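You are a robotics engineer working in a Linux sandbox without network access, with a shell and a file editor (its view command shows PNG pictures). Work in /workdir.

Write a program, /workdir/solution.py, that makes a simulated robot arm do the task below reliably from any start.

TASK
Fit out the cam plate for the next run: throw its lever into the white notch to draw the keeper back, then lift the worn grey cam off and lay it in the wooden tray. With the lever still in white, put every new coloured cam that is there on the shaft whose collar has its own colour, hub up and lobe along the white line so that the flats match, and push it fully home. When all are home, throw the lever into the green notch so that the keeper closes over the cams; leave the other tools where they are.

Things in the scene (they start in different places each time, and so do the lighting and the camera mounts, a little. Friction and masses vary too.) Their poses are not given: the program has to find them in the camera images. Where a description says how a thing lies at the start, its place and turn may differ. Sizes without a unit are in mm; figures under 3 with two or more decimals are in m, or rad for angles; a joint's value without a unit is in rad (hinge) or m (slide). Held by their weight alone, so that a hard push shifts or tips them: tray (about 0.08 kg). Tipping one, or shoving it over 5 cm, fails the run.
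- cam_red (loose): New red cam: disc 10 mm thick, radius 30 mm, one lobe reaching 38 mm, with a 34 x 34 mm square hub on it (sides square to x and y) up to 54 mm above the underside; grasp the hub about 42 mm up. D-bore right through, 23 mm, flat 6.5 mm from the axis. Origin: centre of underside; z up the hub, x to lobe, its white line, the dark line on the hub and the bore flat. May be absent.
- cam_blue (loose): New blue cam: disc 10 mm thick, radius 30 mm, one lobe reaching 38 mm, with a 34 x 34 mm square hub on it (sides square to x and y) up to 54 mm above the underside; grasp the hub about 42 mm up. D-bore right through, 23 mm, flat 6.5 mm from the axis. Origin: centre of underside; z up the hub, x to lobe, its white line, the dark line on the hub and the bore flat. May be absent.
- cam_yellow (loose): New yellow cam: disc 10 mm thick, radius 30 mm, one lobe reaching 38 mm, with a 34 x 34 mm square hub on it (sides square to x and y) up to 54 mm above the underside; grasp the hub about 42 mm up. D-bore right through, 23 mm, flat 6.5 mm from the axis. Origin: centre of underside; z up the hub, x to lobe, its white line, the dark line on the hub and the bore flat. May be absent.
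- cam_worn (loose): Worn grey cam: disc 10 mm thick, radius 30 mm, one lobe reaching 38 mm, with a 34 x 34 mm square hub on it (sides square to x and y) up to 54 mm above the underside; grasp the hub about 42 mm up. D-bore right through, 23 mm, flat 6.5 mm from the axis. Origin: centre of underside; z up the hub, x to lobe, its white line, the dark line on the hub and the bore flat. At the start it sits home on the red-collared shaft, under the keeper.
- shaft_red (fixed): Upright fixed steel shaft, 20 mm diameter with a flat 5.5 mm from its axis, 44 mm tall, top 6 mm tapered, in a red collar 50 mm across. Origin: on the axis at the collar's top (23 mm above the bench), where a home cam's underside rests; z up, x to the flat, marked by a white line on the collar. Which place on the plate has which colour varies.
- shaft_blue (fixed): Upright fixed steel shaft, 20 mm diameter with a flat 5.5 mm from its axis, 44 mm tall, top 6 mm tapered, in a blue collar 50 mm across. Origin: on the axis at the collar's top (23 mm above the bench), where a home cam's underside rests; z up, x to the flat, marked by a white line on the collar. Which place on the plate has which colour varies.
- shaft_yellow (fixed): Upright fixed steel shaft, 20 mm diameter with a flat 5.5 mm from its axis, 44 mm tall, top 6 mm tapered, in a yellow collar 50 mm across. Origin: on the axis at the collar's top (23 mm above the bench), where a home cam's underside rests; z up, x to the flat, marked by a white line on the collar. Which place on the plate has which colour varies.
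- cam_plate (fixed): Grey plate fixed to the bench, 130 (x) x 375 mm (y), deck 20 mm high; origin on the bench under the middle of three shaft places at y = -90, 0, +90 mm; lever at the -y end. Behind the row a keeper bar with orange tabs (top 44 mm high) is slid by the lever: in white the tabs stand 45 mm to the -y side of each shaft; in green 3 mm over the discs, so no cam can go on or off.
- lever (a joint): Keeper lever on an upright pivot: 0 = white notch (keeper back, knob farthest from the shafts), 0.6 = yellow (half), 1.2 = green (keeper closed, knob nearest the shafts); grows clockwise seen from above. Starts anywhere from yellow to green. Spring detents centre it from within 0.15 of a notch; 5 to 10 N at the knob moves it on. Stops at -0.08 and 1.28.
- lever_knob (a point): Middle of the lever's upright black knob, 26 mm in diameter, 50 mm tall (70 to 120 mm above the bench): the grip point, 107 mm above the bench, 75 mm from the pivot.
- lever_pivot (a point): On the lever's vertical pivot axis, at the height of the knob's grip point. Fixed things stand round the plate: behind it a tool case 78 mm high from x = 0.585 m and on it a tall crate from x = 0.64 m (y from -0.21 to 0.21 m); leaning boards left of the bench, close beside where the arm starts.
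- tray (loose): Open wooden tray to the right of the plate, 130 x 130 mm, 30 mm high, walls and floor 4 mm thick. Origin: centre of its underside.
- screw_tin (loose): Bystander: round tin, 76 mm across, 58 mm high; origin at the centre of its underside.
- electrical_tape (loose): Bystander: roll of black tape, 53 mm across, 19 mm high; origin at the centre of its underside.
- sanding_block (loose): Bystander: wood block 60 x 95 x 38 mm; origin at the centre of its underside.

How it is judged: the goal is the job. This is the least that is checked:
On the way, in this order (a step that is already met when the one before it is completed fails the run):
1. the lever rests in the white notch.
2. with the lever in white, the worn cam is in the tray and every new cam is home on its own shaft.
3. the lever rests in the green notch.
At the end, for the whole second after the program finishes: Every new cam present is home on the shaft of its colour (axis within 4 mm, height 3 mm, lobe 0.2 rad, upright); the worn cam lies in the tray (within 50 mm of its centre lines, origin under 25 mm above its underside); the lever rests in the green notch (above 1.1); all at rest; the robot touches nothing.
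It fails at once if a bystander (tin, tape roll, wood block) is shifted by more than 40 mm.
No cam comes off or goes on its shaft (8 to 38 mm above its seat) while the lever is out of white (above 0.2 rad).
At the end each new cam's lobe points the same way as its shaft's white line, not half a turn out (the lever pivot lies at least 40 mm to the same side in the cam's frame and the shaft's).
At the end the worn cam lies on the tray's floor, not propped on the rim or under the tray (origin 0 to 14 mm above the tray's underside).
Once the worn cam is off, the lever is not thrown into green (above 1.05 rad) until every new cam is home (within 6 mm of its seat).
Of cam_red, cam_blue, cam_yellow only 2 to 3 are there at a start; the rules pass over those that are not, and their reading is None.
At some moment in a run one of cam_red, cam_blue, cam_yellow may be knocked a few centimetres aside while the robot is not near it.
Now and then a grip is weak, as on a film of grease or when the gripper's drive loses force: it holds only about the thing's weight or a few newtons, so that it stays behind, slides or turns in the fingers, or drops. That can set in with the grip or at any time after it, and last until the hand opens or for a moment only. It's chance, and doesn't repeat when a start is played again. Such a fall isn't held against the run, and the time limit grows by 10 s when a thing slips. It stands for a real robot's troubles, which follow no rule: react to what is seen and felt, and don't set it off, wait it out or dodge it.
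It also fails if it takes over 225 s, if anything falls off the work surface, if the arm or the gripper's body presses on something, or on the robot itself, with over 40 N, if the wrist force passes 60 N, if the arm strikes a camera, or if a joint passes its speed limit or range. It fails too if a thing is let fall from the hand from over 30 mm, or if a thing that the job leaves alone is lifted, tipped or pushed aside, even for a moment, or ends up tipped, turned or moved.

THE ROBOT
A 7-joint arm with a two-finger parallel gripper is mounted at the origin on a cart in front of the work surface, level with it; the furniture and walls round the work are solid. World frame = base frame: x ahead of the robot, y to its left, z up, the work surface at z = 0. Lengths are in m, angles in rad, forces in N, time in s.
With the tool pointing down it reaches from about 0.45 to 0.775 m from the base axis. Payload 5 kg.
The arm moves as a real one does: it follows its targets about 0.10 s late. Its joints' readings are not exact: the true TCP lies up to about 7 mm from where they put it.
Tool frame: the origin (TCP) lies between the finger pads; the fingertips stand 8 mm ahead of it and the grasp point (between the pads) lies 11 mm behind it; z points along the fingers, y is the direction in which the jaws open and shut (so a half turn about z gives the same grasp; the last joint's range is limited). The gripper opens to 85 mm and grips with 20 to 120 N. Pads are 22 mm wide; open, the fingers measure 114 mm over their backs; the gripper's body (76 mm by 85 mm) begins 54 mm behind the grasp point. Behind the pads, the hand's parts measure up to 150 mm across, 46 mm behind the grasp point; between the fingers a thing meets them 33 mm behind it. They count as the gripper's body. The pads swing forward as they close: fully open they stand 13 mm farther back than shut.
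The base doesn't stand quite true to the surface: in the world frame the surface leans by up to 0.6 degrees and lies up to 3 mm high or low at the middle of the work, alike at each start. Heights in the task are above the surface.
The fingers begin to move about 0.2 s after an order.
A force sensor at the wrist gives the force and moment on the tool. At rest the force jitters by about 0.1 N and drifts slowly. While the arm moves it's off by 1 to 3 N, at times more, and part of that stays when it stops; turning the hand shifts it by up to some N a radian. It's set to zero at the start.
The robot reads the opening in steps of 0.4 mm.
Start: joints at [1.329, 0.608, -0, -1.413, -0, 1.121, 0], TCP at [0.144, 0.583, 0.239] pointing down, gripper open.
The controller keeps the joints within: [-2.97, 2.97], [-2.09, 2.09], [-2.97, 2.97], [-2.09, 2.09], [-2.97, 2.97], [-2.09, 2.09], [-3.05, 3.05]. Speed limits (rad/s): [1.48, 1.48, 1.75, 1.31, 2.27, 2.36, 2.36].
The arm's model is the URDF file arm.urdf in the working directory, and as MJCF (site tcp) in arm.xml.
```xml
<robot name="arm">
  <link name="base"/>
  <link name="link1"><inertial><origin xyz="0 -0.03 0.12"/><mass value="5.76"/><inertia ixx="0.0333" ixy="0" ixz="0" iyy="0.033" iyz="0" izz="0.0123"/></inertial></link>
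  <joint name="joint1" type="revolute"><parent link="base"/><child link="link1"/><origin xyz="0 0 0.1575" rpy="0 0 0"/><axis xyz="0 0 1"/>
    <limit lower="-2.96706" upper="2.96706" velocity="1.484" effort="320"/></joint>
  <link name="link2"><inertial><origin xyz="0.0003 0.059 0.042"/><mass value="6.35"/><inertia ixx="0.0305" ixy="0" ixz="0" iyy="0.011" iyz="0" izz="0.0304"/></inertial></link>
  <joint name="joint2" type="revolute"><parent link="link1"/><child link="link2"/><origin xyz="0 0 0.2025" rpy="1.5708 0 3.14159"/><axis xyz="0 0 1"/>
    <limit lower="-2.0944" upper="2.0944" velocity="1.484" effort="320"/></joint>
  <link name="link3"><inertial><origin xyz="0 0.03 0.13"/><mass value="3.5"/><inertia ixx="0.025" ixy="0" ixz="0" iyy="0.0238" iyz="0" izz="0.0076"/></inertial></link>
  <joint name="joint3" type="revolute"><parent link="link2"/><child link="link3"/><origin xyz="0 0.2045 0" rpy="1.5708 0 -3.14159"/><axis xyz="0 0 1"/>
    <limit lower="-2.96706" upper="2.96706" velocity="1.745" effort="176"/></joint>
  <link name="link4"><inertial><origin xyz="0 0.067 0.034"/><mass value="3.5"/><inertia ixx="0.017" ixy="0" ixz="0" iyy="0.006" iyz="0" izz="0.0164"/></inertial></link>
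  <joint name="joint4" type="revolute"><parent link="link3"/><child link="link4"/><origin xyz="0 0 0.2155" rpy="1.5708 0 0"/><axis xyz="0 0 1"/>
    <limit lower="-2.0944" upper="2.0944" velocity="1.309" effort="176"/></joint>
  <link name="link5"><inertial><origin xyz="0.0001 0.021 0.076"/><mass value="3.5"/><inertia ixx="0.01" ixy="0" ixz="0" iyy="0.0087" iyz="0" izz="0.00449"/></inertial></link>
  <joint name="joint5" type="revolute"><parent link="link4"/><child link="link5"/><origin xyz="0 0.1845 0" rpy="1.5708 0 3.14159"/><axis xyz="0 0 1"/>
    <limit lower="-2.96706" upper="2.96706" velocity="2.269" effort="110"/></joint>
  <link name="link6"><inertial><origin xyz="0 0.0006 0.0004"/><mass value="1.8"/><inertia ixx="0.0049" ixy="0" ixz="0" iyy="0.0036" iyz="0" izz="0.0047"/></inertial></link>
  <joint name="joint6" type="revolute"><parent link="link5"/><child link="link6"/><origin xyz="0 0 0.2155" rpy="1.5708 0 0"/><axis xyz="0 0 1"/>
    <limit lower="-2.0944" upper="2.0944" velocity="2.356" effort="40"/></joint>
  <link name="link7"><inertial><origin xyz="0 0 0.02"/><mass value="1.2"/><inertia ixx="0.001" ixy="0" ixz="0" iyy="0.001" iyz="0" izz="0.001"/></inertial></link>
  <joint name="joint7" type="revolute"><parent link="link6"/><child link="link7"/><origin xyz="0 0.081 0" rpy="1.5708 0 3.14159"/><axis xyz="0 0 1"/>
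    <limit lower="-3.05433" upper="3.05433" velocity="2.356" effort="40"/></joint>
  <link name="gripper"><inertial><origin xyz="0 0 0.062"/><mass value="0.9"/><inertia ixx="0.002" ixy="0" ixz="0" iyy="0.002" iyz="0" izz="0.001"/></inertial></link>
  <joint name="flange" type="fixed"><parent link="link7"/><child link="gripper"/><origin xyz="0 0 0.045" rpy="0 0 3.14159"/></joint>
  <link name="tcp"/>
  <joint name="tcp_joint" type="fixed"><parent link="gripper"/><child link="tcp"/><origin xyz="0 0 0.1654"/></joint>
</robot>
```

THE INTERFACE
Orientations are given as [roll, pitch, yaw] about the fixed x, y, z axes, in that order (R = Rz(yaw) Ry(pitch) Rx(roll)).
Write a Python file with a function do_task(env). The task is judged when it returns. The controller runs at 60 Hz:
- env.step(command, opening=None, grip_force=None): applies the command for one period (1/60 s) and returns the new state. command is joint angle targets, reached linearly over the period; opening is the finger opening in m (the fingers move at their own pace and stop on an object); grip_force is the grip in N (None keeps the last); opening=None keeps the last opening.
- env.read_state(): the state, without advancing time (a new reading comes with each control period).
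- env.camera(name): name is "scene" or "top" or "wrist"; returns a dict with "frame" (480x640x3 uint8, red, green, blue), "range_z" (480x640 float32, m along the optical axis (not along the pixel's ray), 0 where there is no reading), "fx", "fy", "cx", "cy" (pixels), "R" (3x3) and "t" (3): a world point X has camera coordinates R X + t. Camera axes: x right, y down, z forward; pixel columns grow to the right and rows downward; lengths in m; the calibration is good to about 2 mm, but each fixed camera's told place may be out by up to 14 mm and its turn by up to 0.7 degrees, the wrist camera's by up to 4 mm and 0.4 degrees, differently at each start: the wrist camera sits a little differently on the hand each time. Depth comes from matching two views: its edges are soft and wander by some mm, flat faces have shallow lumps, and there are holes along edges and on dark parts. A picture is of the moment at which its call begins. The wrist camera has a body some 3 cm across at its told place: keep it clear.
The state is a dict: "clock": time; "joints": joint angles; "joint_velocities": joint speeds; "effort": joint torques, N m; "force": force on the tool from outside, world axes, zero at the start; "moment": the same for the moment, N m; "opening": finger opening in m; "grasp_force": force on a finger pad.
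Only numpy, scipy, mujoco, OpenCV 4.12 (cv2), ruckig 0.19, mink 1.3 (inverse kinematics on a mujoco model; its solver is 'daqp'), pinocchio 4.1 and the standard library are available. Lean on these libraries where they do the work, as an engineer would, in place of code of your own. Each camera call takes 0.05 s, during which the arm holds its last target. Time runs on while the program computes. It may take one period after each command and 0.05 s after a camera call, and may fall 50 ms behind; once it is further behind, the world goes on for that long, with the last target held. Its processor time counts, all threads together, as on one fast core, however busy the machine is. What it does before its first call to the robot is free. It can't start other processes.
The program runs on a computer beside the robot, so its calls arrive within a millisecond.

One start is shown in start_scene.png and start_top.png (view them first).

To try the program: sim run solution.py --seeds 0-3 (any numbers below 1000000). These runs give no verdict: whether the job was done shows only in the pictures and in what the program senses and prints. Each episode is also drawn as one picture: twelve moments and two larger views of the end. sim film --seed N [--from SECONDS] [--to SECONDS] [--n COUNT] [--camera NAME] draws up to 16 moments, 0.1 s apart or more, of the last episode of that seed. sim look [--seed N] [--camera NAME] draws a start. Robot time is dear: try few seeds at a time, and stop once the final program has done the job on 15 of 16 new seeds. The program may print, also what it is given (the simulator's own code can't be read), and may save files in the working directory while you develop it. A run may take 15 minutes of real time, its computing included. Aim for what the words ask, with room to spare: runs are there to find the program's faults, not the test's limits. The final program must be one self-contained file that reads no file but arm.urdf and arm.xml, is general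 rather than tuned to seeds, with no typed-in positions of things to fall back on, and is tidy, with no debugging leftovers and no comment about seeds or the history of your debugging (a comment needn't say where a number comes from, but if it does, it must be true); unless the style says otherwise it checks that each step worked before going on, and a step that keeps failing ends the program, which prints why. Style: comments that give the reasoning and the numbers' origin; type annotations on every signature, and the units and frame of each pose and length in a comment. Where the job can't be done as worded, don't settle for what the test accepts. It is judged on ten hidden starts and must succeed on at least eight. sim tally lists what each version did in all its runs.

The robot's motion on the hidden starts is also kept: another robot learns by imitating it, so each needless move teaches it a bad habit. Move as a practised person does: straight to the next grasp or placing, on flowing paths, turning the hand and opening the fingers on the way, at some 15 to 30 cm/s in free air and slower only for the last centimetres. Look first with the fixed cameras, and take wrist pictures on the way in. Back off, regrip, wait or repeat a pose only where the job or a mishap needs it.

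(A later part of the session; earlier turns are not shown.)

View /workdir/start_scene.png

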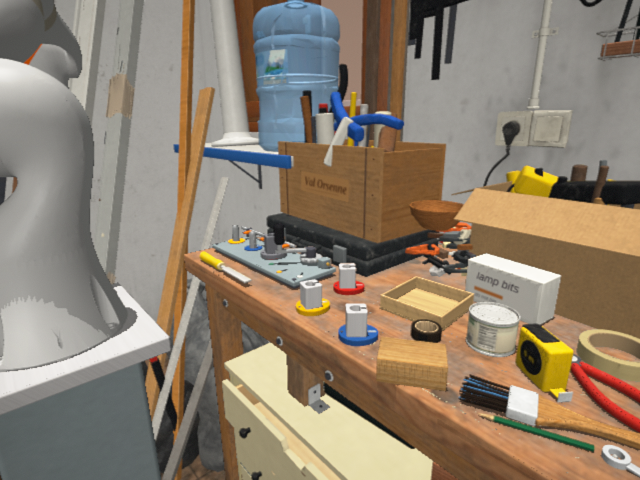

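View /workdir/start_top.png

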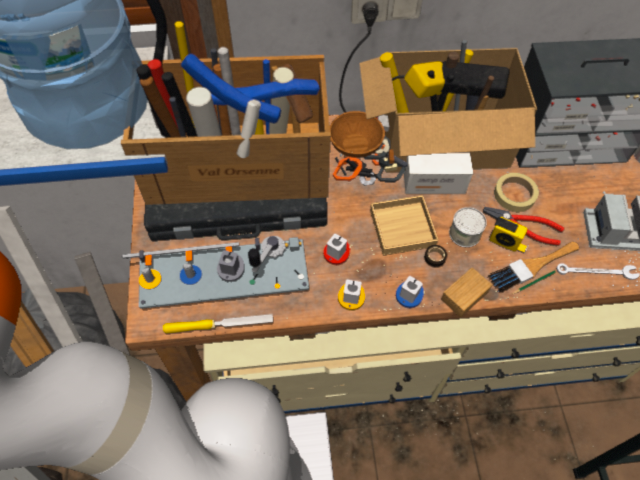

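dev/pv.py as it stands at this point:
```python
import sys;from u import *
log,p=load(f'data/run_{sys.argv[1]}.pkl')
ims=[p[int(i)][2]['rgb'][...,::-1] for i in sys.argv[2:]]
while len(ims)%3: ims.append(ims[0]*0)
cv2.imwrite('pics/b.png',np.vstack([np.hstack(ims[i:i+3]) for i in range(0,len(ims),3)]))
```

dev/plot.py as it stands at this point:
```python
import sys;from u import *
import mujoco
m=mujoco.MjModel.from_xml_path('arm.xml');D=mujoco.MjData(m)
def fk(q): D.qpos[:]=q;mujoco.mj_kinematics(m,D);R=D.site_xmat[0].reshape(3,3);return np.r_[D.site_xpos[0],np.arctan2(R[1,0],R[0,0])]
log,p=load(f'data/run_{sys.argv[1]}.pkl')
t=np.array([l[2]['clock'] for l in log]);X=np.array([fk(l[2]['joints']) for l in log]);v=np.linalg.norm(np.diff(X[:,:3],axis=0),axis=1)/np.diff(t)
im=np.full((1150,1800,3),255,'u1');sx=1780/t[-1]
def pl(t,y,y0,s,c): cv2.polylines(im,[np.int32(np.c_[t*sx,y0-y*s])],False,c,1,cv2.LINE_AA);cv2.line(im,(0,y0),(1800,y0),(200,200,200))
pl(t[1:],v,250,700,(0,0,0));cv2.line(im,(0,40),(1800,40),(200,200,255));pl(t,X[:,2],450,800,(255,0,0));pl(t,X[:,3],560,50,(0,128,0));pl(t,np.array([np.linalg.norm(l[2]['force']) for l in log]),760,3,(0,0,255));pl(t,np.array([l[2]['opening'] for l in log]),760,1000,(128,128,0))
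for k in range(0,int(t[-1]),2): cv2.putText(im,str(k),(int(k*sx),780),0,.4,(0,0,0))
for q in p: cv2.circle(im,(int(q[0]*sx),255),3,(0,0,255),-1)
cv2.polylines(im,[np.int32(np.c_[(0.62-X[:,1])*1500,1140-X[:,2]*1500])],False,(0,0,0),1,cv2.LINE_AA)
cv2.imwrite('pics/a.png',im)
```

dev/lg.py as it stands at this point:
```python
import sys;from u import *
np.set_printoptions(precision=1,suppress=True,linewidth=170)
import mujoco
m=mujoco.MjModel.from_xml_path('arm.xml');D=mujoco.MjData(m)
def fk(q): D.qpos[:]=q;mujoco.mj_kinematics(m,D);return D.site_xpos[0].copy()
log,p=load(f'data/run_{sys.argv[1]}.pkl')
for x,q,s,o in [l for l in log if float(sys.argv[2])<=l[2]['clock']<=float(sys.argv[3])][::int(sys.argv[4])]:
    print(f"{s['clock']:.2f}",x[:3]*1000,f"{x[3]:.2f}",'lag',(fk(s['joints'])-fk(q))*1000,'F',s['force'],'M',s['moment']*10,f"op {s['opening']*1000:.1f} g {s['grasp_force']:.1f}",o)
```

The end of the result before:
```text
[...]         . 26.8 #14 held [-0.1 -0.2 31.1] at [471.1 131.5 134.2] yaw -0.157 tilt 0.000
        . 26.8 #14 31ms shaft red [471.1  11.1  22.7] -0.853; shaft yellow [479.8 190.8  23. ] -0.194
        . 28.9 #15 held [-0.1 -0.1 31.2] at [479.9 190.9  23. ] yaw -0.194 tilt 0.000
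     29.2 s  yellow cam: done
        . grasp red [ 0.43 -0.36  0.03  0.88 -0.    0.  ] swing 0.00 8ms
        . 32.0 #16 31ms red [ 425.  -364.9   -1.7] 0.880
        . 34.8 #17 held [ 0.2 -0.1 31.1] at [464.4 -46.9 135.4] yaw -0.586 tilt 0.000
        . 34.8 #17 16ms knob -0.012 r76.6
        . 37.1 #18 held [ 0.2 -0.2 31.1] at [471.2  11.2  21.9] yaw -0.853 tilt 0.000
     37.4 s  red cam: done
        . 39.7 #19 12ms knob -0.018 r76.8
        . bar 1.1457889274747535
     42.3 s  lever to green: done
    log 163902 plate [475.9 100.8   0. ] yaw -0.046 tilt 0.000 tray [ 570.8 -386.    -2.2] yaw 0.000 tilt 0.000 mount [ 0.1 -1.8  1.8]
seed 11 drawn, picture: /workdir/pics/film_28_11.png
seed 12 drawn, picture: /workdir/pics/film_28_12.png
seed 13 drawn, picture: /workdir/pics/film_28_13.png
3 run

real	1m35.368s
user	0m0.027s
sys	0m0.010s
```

```bash
cd /workdir && python3 dev/pv.py 191022 2 3 13; python3 dev/plot.py 187123; python3 dev/lg.py 187123 16.5 23.2 12; cat dev/t8.py | head -30
```

View /workdir/pics/b.png

View /workdir/pics/a.png

```text
16.50 [475.2 115.3 137.2] -0.14 lag [-0.1 -8.7 10.2] F [ 0.2  2.7 -1.4] M [ 1.3 -0.2  0. ] op 33.6 g 17.7 0.0
16.70 [475.4 117.3 113.3] -0.14 lag [-0.1 -0.2 11.2] F [ 0.   0.  -1.1] M [ 0.2 -0.2  0.1] op 33.6 g 17.7 0.0
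16.90 [475.4 117.3 100.4] -0.14 lag [-0.1 -0.   3.8] F [-0.3  0.3 -2.3] M [-0.1 -0.1  0.2] op 33.6 g 17.7 0.0
17.10 [475.4 117.3  98.2] -0.14 lag [-0.1 -0.   1.1] F [-0.4  0.3 -1.9] M [-0.2 -0.2  0.2] op 33.6 g 17.7 0.0
17.30 [475.4 117.3  95.8] -0.14 lag [-0.  -0.   1.1] F [-0.7  0.2 -1.9] M [-0.1 -0.3  0.2] op 33.6 g 17.7 0.0
17.50 [475.4 117.3  92.8] -0.14 lag [-0.  -0.   1.5] F [-0.6  0.1 -1.4] M [-0.2 -0.1  0. ] op 33.6 g 17.7 0.0
17.70 [475.4 117.3  84.5] -0.14 lag [0.  0.  5.3] F [-0.5 -0.3 -0.2] M [ 0.  -0.3  0.2] op 33.6 g 17.7 0.0
17.90 [475.4 117.3  68.5] -0.14 lag [-0.1  0.   7.4] F [-0.3  0.1 -1.4] M [-0.  -0.1  0.1] op 33.6 g 17.7 0.0
18.10 [475.4 117.3  56.5] -0.14 lag [-0.1  0.   4.3] F [-0.7 -0.3 -2.4] M [-0.1 -0.3  0.3] op 33.6 g 17.7 0.0
18.30 [475.4 117.3  53.8] -0.14 lag [-0.1 -0.   0.9] F [-0.1  0.6 -1.5] M [-0.1 -0.3  0.2] op 33.6 g 17.7 0.0
18.50 [475.4 117.3  54. ] -0.14 lag [-0.1 -0.  -0.2] F [-0.5  0.4 -1.5] M [-0.1 -0.2  0.2] op 33.6 g 17.5 0.0
18.70 [475.4 117.3  53.8] -0.14 lag [-0.  -0.   0.1] F [-0.3 -0.1 -1.2] M [ 0.  -0.1  0.1] op 33.6 g 17.5 0.0
18.90 [475.4 117.3  53.7] -0.14 lag [-0.1  0.  -0. ] F [-1. -0.  2.] M [-0.4  1.   0.1] op 33.6 g 17.9 0.0
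19.10 [475.4 117.3  53.5] -0.14 lag [0.  0.  0.1] F [-0.8 -0.   2.2] M [-0.5  0.8  0. ] op 33.6 g 17.9 0.0
19.30 [475.4 117.3  53.3] -0.14 lag [ 0.  -0.   0.1] F [-0.5  0.   2.4] M [-0.9  0.3  0.1] op 33.6 g 18.0 0.0
19.50 [475.4 117.3  53.2] -0.14 lag [ 0.  -0.   0.1] F [-0.3  0.1  2.3] M [-0.9  0.1  0.1] op 33.6 g 17.7 0.0
19.70 [475.4 117.3  53. ] -0.14 lag [ 0.  -0.   0.1] F [-0.3  0.1  2.2] M [-0.8  0.1  0.1] op 33.6 g 17.7 0.0
19.90 [475.4 117.3  52.8] -0.14 lag [ 0.  -0.   0.1] F [-0.3  0.1  2.1] M [-0.9  0.   0.1] op 33.6 g 17.7 0.0
20.10 [475.4 117.3  52.7] -0.14 lag [ 0.1 -0.   0.1] F [-0.2  0.4  2.2] M [-0.9 -0.1  0.1] op 33.6 g 17.7 0.0
20.30 [475.4 117.3  52.5] -0.14 lag [0.1 0.  0.1] F [-0.2  0.2  2.2] M [-0.9  0.   0. ] op 33.6 g 17.7 0.0
20.50 [475.4 117.3  52.3] -0.14 lag [ 0.  -0.   0.1] F [0.1 0.3 2. ] M [-1.   0.   0.2] op 33.6 g 17.7 0.0
20.70 [475.4 117.3  52.2] -0.14 lag [ 0.  -0.   0.1] F [-0.3  0.3  1.9] M [-1.1  0.   0.1] op 33.6 g 17.7 0.0
20.90 [475.4 117.3  52. ] -0.14 lag [ 0.1 -0.   0.1] F [-0.1  0.2  1.9] M [-1.   0.   0.1] op 33.6 g 17.7 0.0
21.10 [475.4 117.3  51.8] -0.14 lag [ 0.  -0.   0.1] F [-0.4  0.4  1.9] M [-1.   0.   0.2] op 33.6 g 17.7 0.0
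21.30 [475.4 117.3  51.6] -0.14 lag [0.  0.  0.1] F [-0.3  0.2  1.8] M [-0.9  0.   0.2] op 33.6 g 17.7 0.0
21.50 [475.4 117.3  51.7] -0.14 lag [-0.  -0.  -0.1] F [-0.3  0.2 -1.6] M [-0.2 -0.1  0.2] op 33.6 g 17.4 0.0
21.70 [475.4 117.3  51.4] -0.14 lag [-0.  -0.   0.1] F [-0.3  0.1 -1.4] M [ 0.1 -0.2  0.1] op 33.6 g 17.4 0.0
21.90 [475.4 117.3  51.2] -0.14 lag [0.  0.  0.1] F [-0.7 -0.   1.8] M [-0.8  0.6  0.2] op 33.6 g 17.9 0.0
22.10 [475.4 117.3  51.2] -0.14 lag [-0.  0. -0.] F [-0.2  0.4 -1.6] M [-0.1 -0.1  0.1] op 33.6 g 17.6 0.0
22.30 [475.4 117.3  51. ] -0.14 lag [ 0.  -0.   0.1] F [-0.5  0.4  1.9] M [-0.6  0.5  0.2] op 33.6 g 18.0 0.0
22.50 [475.4 117.3  50.8] -0.14 lag [0.  0.  0.1] F [-0.4  0.2  1.8] M [-0.7  0.2  0.1] op 33.6 g 17.8 0.0
22.70 [475.4 117.3  50.4] -0.14 lag [0.  0.  0.3] F [-0.3  0.2  1.5] M [-0.7  0.1  0.2] op 33.6 g 17.7 0.0
22.95 [475.4 117.3  49.1] -0.14 lag [ 0.  -0.   0.2] F [-0.4  0.2  1.7] M [-0.4 -0.3  0.2] op 33.6 g 17.7 0.054
23.15 [475.4 117.3  49.1] -0.14 lag [0. 0. 0.] F [-0.7  0.1  0.4] M [ 0.  -0.3  0.2] op 37.4 g 0.0 0.054
import sys,glob,time; sys.path.insert(0,'.')
import solution
from solution import *
from u import load
np.set_printoptions(precision=0,suppress=True,linewidth=170)
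def job(k):
    j=Job.__new__(Job);j.__dict__.update(load(f'data/job_{k}.pkl'));j.shafts={a:Shaft(*b) for a,b in j.shafts.items()};j.tall_scenery=cKDTree(j.scenery[j.scenery[:,2]>.1]);return j
if __name__=='__main__':
  vf=solution.vote_for_cams
  for k,i,name,tr in(('188816',7,'worn',(.54,-.21)),('188816',8,'worn',(.54,-.2)),('184838',7,'worn',(.44,-.23)),('184838',8,'worn',(.44,-.23)),('184838',9,'worn',(.55,-.56))):
    j=job(k);v=View(**load(f'data/run_{k}.pkl')[1][i][2]);P,C=v.cloud(2,.012);j.cams.update(find_standing_cams(v,P,C,['red','blue','yellow']))
    def v2(s,n,c):
        r=vf(s,n,c);print(k,i,len(s))
        for m,cam in enumerate(r):
            if gap(cam[:3,3],tr)>.04: continue
            cam=fit_cam(s,cam,list(range(6)),(.008,.005,.003))[0];model=apply(cam,CAM_POINTS);N=CAM_NORMALS@cam[:3,:3].T
            d=v.sample(v.depth,model[None],cv2.INTER_NEAREST)[0]-apply(inverse(v.camera),model)[:,2];ray=v.camera[:3,3]-model;f=np.sum(N*ray,1)/np.linalg.norm(ray,axis=1)>.3
            loc=apply(inverse(cam),s);on=abs(cam_distance(loc))<.0015
            print('  ',m,cam[:3,3]*1000,round(tilt_of(cam),2),'on',on.sum(),'hub',(on&(loc[:,2]>.015)).sum(),'thr',(d>.004).sum(),'conf',round((abs(d[f])<.003).mean(),2),disc_paint(P,C,cam))
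        return r
    solution.vote_for_cams=v2
    j.note_fallen(v,name,v.tool[:3,3]+[.03,0,0])
  print(len(CAM_POINTS))
```

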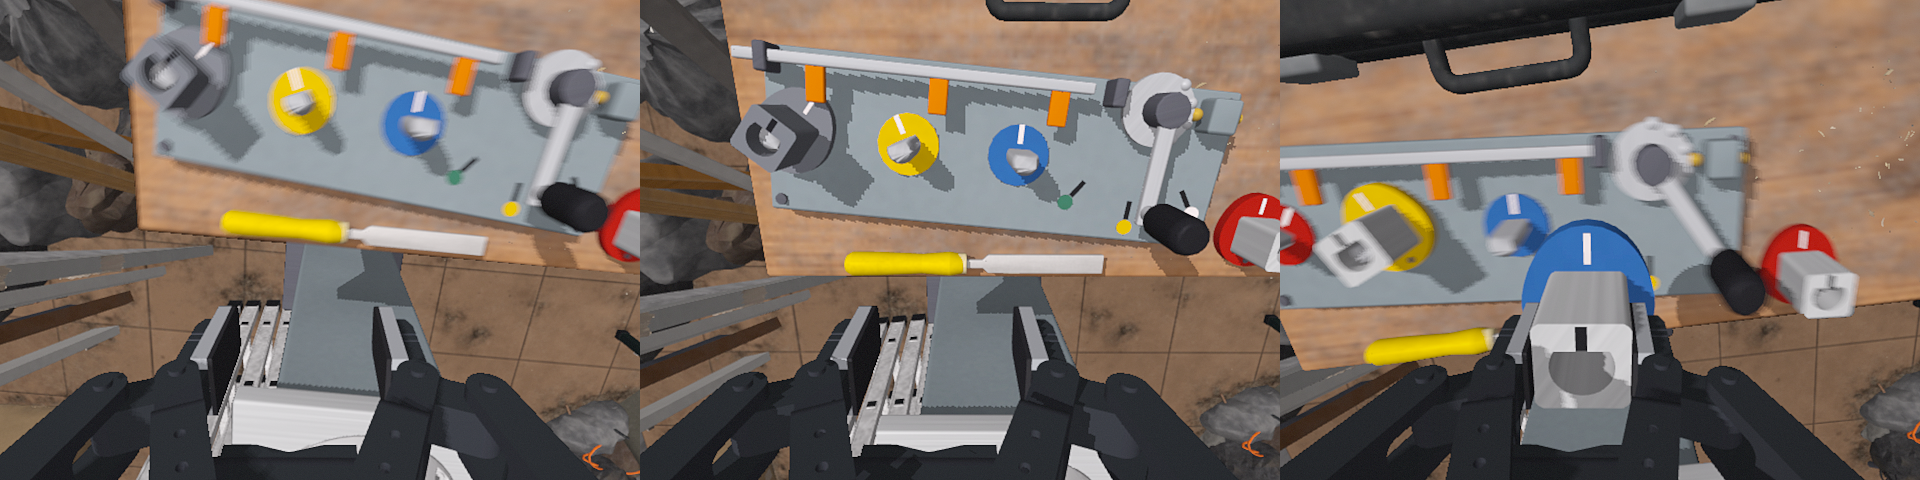

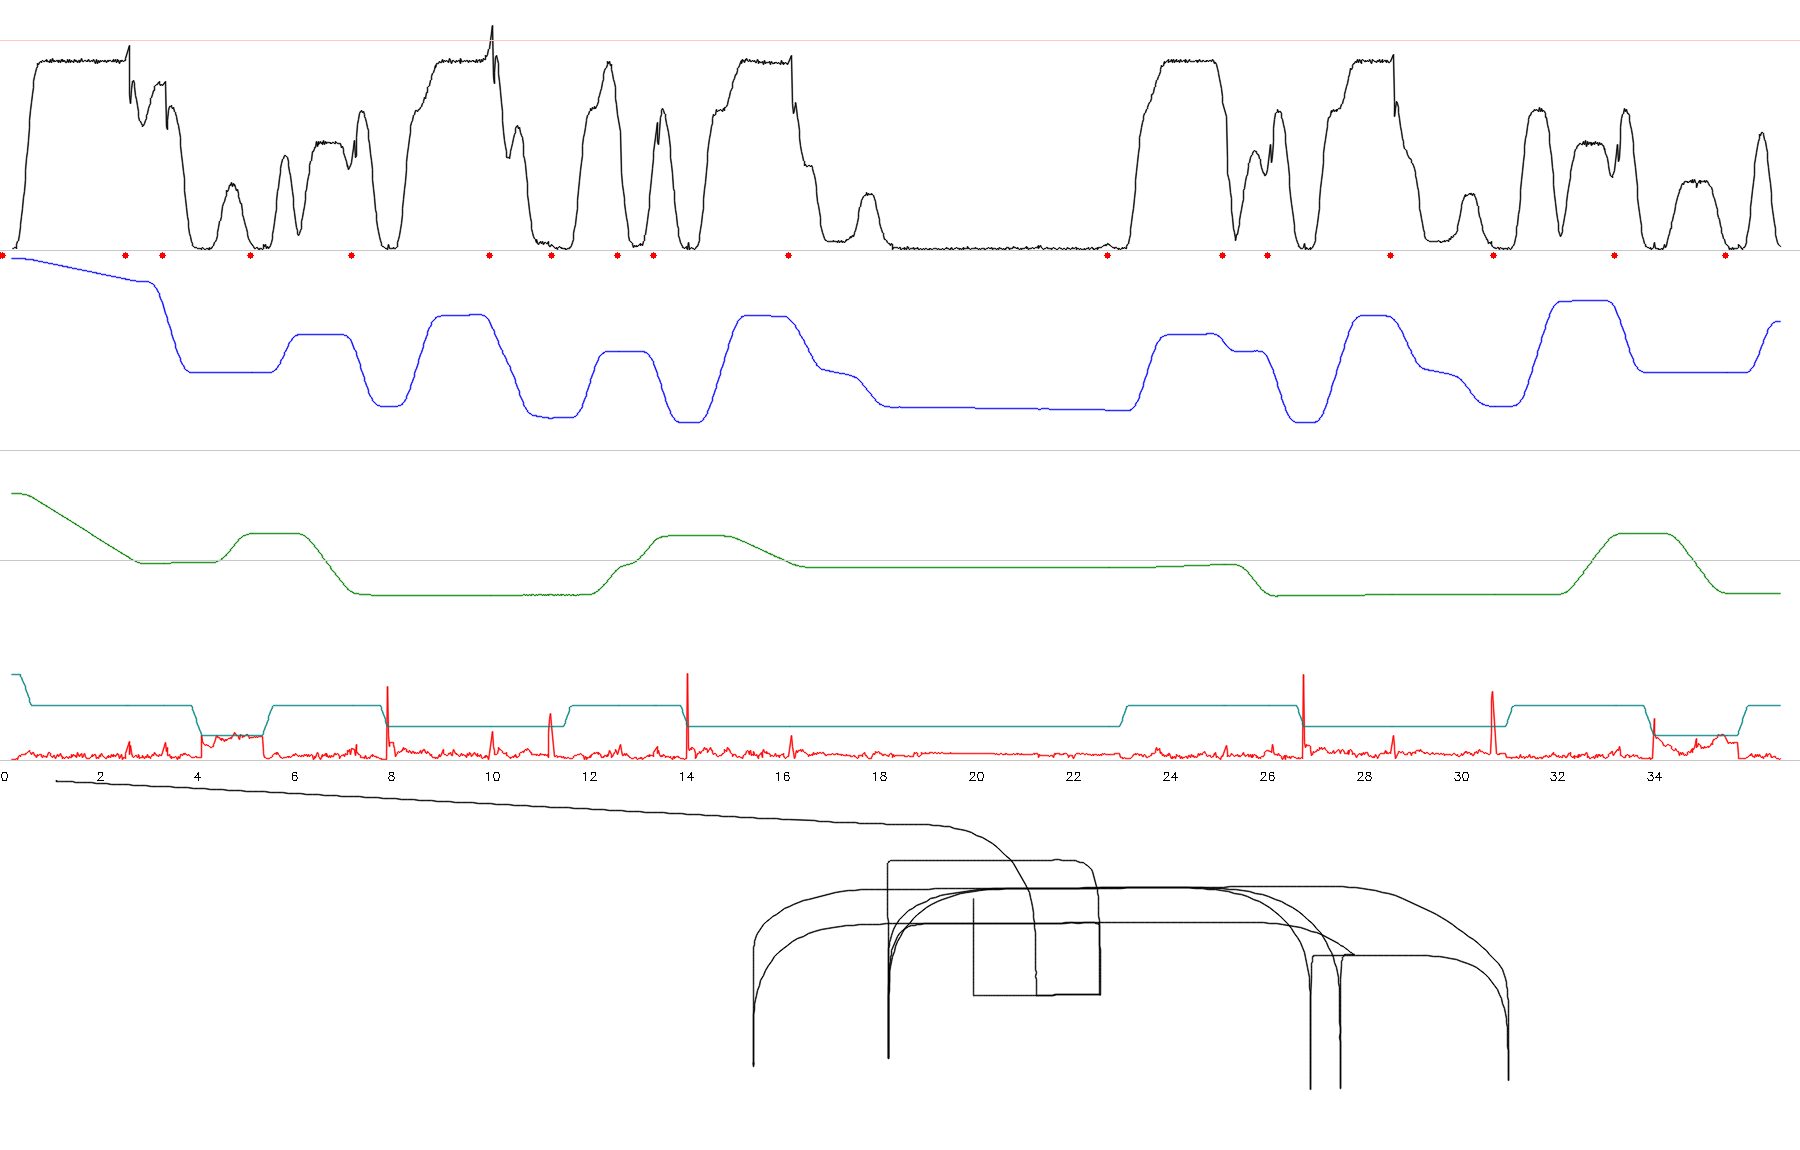

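```bash
cd /workdir && cat > dev/t14.py <<'E'
exec(open('dev/t8.py').read().split("if __name__")[0])
np.set_printoptions(precision=1)
fe=solution.fit_edges
def f2(*a):
    r=fe(*a);print('      share',round(r[1],2),len(a[3][0]),(r[0][:2,3]-a[2][:2,3])*1000);return r
solution.fit_edges=f2
for k,ii in (('191022',(2,3,10,13,16)),('187123',(2,10,14)),('163902',(2,11,14,17))):
  j=job(k);log,p=load(f'data/run_{k}.pkl')
  for i in ii:
    v=View(**p[i][2]);P,C=v.cloud(2,.046 if i>3 else .012);print(k,i,v.tool[:3,3]*1000)
    for n,sh in j.shafts.items():
        if i>3 and gap(sh.seat,v.tool[:3,3])>.08: continue
        c=find_collar(v,n,sh.seat,.02 if i<4 else .008)
        print('  ',n,None if c is None else ((c-sh.seat)*1000,find_white_line(v,c)),(centre_on_shaft(P,frame_at(sh.seat,sh.yaw))-sh.seat)*1000)
E
python3 dev/t14.py; python3 dev/pv.py 163902 14 17 11
```

View /workdir/pics/b.png

```text
191022 2 [387.6  77.5 211.3]
      share 0.5 72 [ 0.1 -0.8]
   blue (array([ 2.1, -4.8,  0. ]), None) [ 1.7 -0.8  0. ]
      share 0.5 72 [-0.7  1.6]
   yellow (array([ 2.3, -5.4,  0. ]), None) [ 0.2 -1.3  0. ]
   red None [0. 0. 0.]
191022 3 [416.6  62.9 210.2]
      share 0.96 72 [ 0.  -0.1]
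   blue (array([ 2. , -1.1,  0. ]), np.float64(-0.08138351644918984)) [ 1.1 -1.3  0. ]
      share 0.94 72 [-0.  -0.3]
   yellow (array([ 1. , -2.3,  0. ]), np.float64(0.37499129671099407)) [ 1.1 -1.1  0. ]
   red None [0. 0. 0.]
191022 10 [480.1  43.7 137.4]
   blue None [0. 0. 0.]
      share 0.61 61 [0.5 0.7]
   yellow (array([1.5, 0.7, 0. ]), np.float64(0.39557226395540823)) [ 0.8 -0.7  0. ]
191022 13 [455.3 -44.6 166.5]
      share 0.34 53 [-0.8  0.6]
   blue None [ 0.8 -1.2  0. ]
191022 16 [469.1 136.4 165. ]
      share 0.2 50 [ 3.5 -1.5]
   yellow None [-1.1 -1.3  0. ]
      share 0.59 56 [-0.1  0.3]
   red (array([0.9, 0.3, 0. ]), np.float64(-0.6380733607609166)) [ 0. -0.  0.]
187123 2 [404.3  93.1 214.1]
      share 0.95 64 [0.5 0.3]
   blue (array([0.5, 0.3, 0. ]), np.float64(0.00549442223082286)) [0.3 0.1 0. ]
      share 0.97 72 [-0.3  0.4]
   yellow (array([ 0.7, -0.6,  0. ]), np.float64(-0.13778215390610882)) [ 0.4 -0.   0. ]
   red None [0. 0. 0.]
187123 10 [473.5  62.3 164.9]
      share 0.93 44 [-0.6 -0.2]
   yellow (array([ 0.4, -0.2,  0. ]), np.float64(-0.14460619224737847)) [ 0. -0.  0.]
      share 0.89 47 [-0.7  0.6]
   red (array([ 0.3, -0.4,  0. ]), np.float64(-0.6889779496722195)) [ 0. -0.  0.]
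187123 14 [469.2 -29.5 166.1]
      share 0.28 43 [0.  0.6]
   red None [0. 0. 0.]
163902 2 [425.4  77.  211.7]
      share 0.97 71 [-0.2  0.3]
   blue (array([ 0.8, -1.7,  0. ]), np.float64(0.4551007882951068)) [ 0.5 -0.7  0. ]
      share 0.89 63 [-0.1  0.6]
   yellow (array([ 0.9, -1.4,  0. ]), np.float64(-0.1902804591486369)) [ 0.2 -0.8  0. ]
   red None [0. 0. 0.]
163902 11 [480.2  45.2 164.8]
      share 0.95 63 [-0.4  0.6]
   blue (array([ 0.6, -1.4,  0. ]), np.float64(0.45736086636786455)) [ 0.1 -1.2  0. ]
      share 0.26 46 [1.  3.4]
   red None [0. 0. 0.]
163902 14 [471.2 131.3 165.3]
      share 0.28 43 [ 0.1 -2.5]
   blue None [0. 0. 0.]
      share 0.96 51 [0.6 0.6]
   yellow (array([ 0.6, -0.4,  0. ]), np.float64(-0.19327887670273114)) [ 0. -0.  0.]
163902 17 [464.1 -46.9 166.5]
      share 0.3 54 [0.8 1.3]
   red None [-1.6  0.8  0. ]
```

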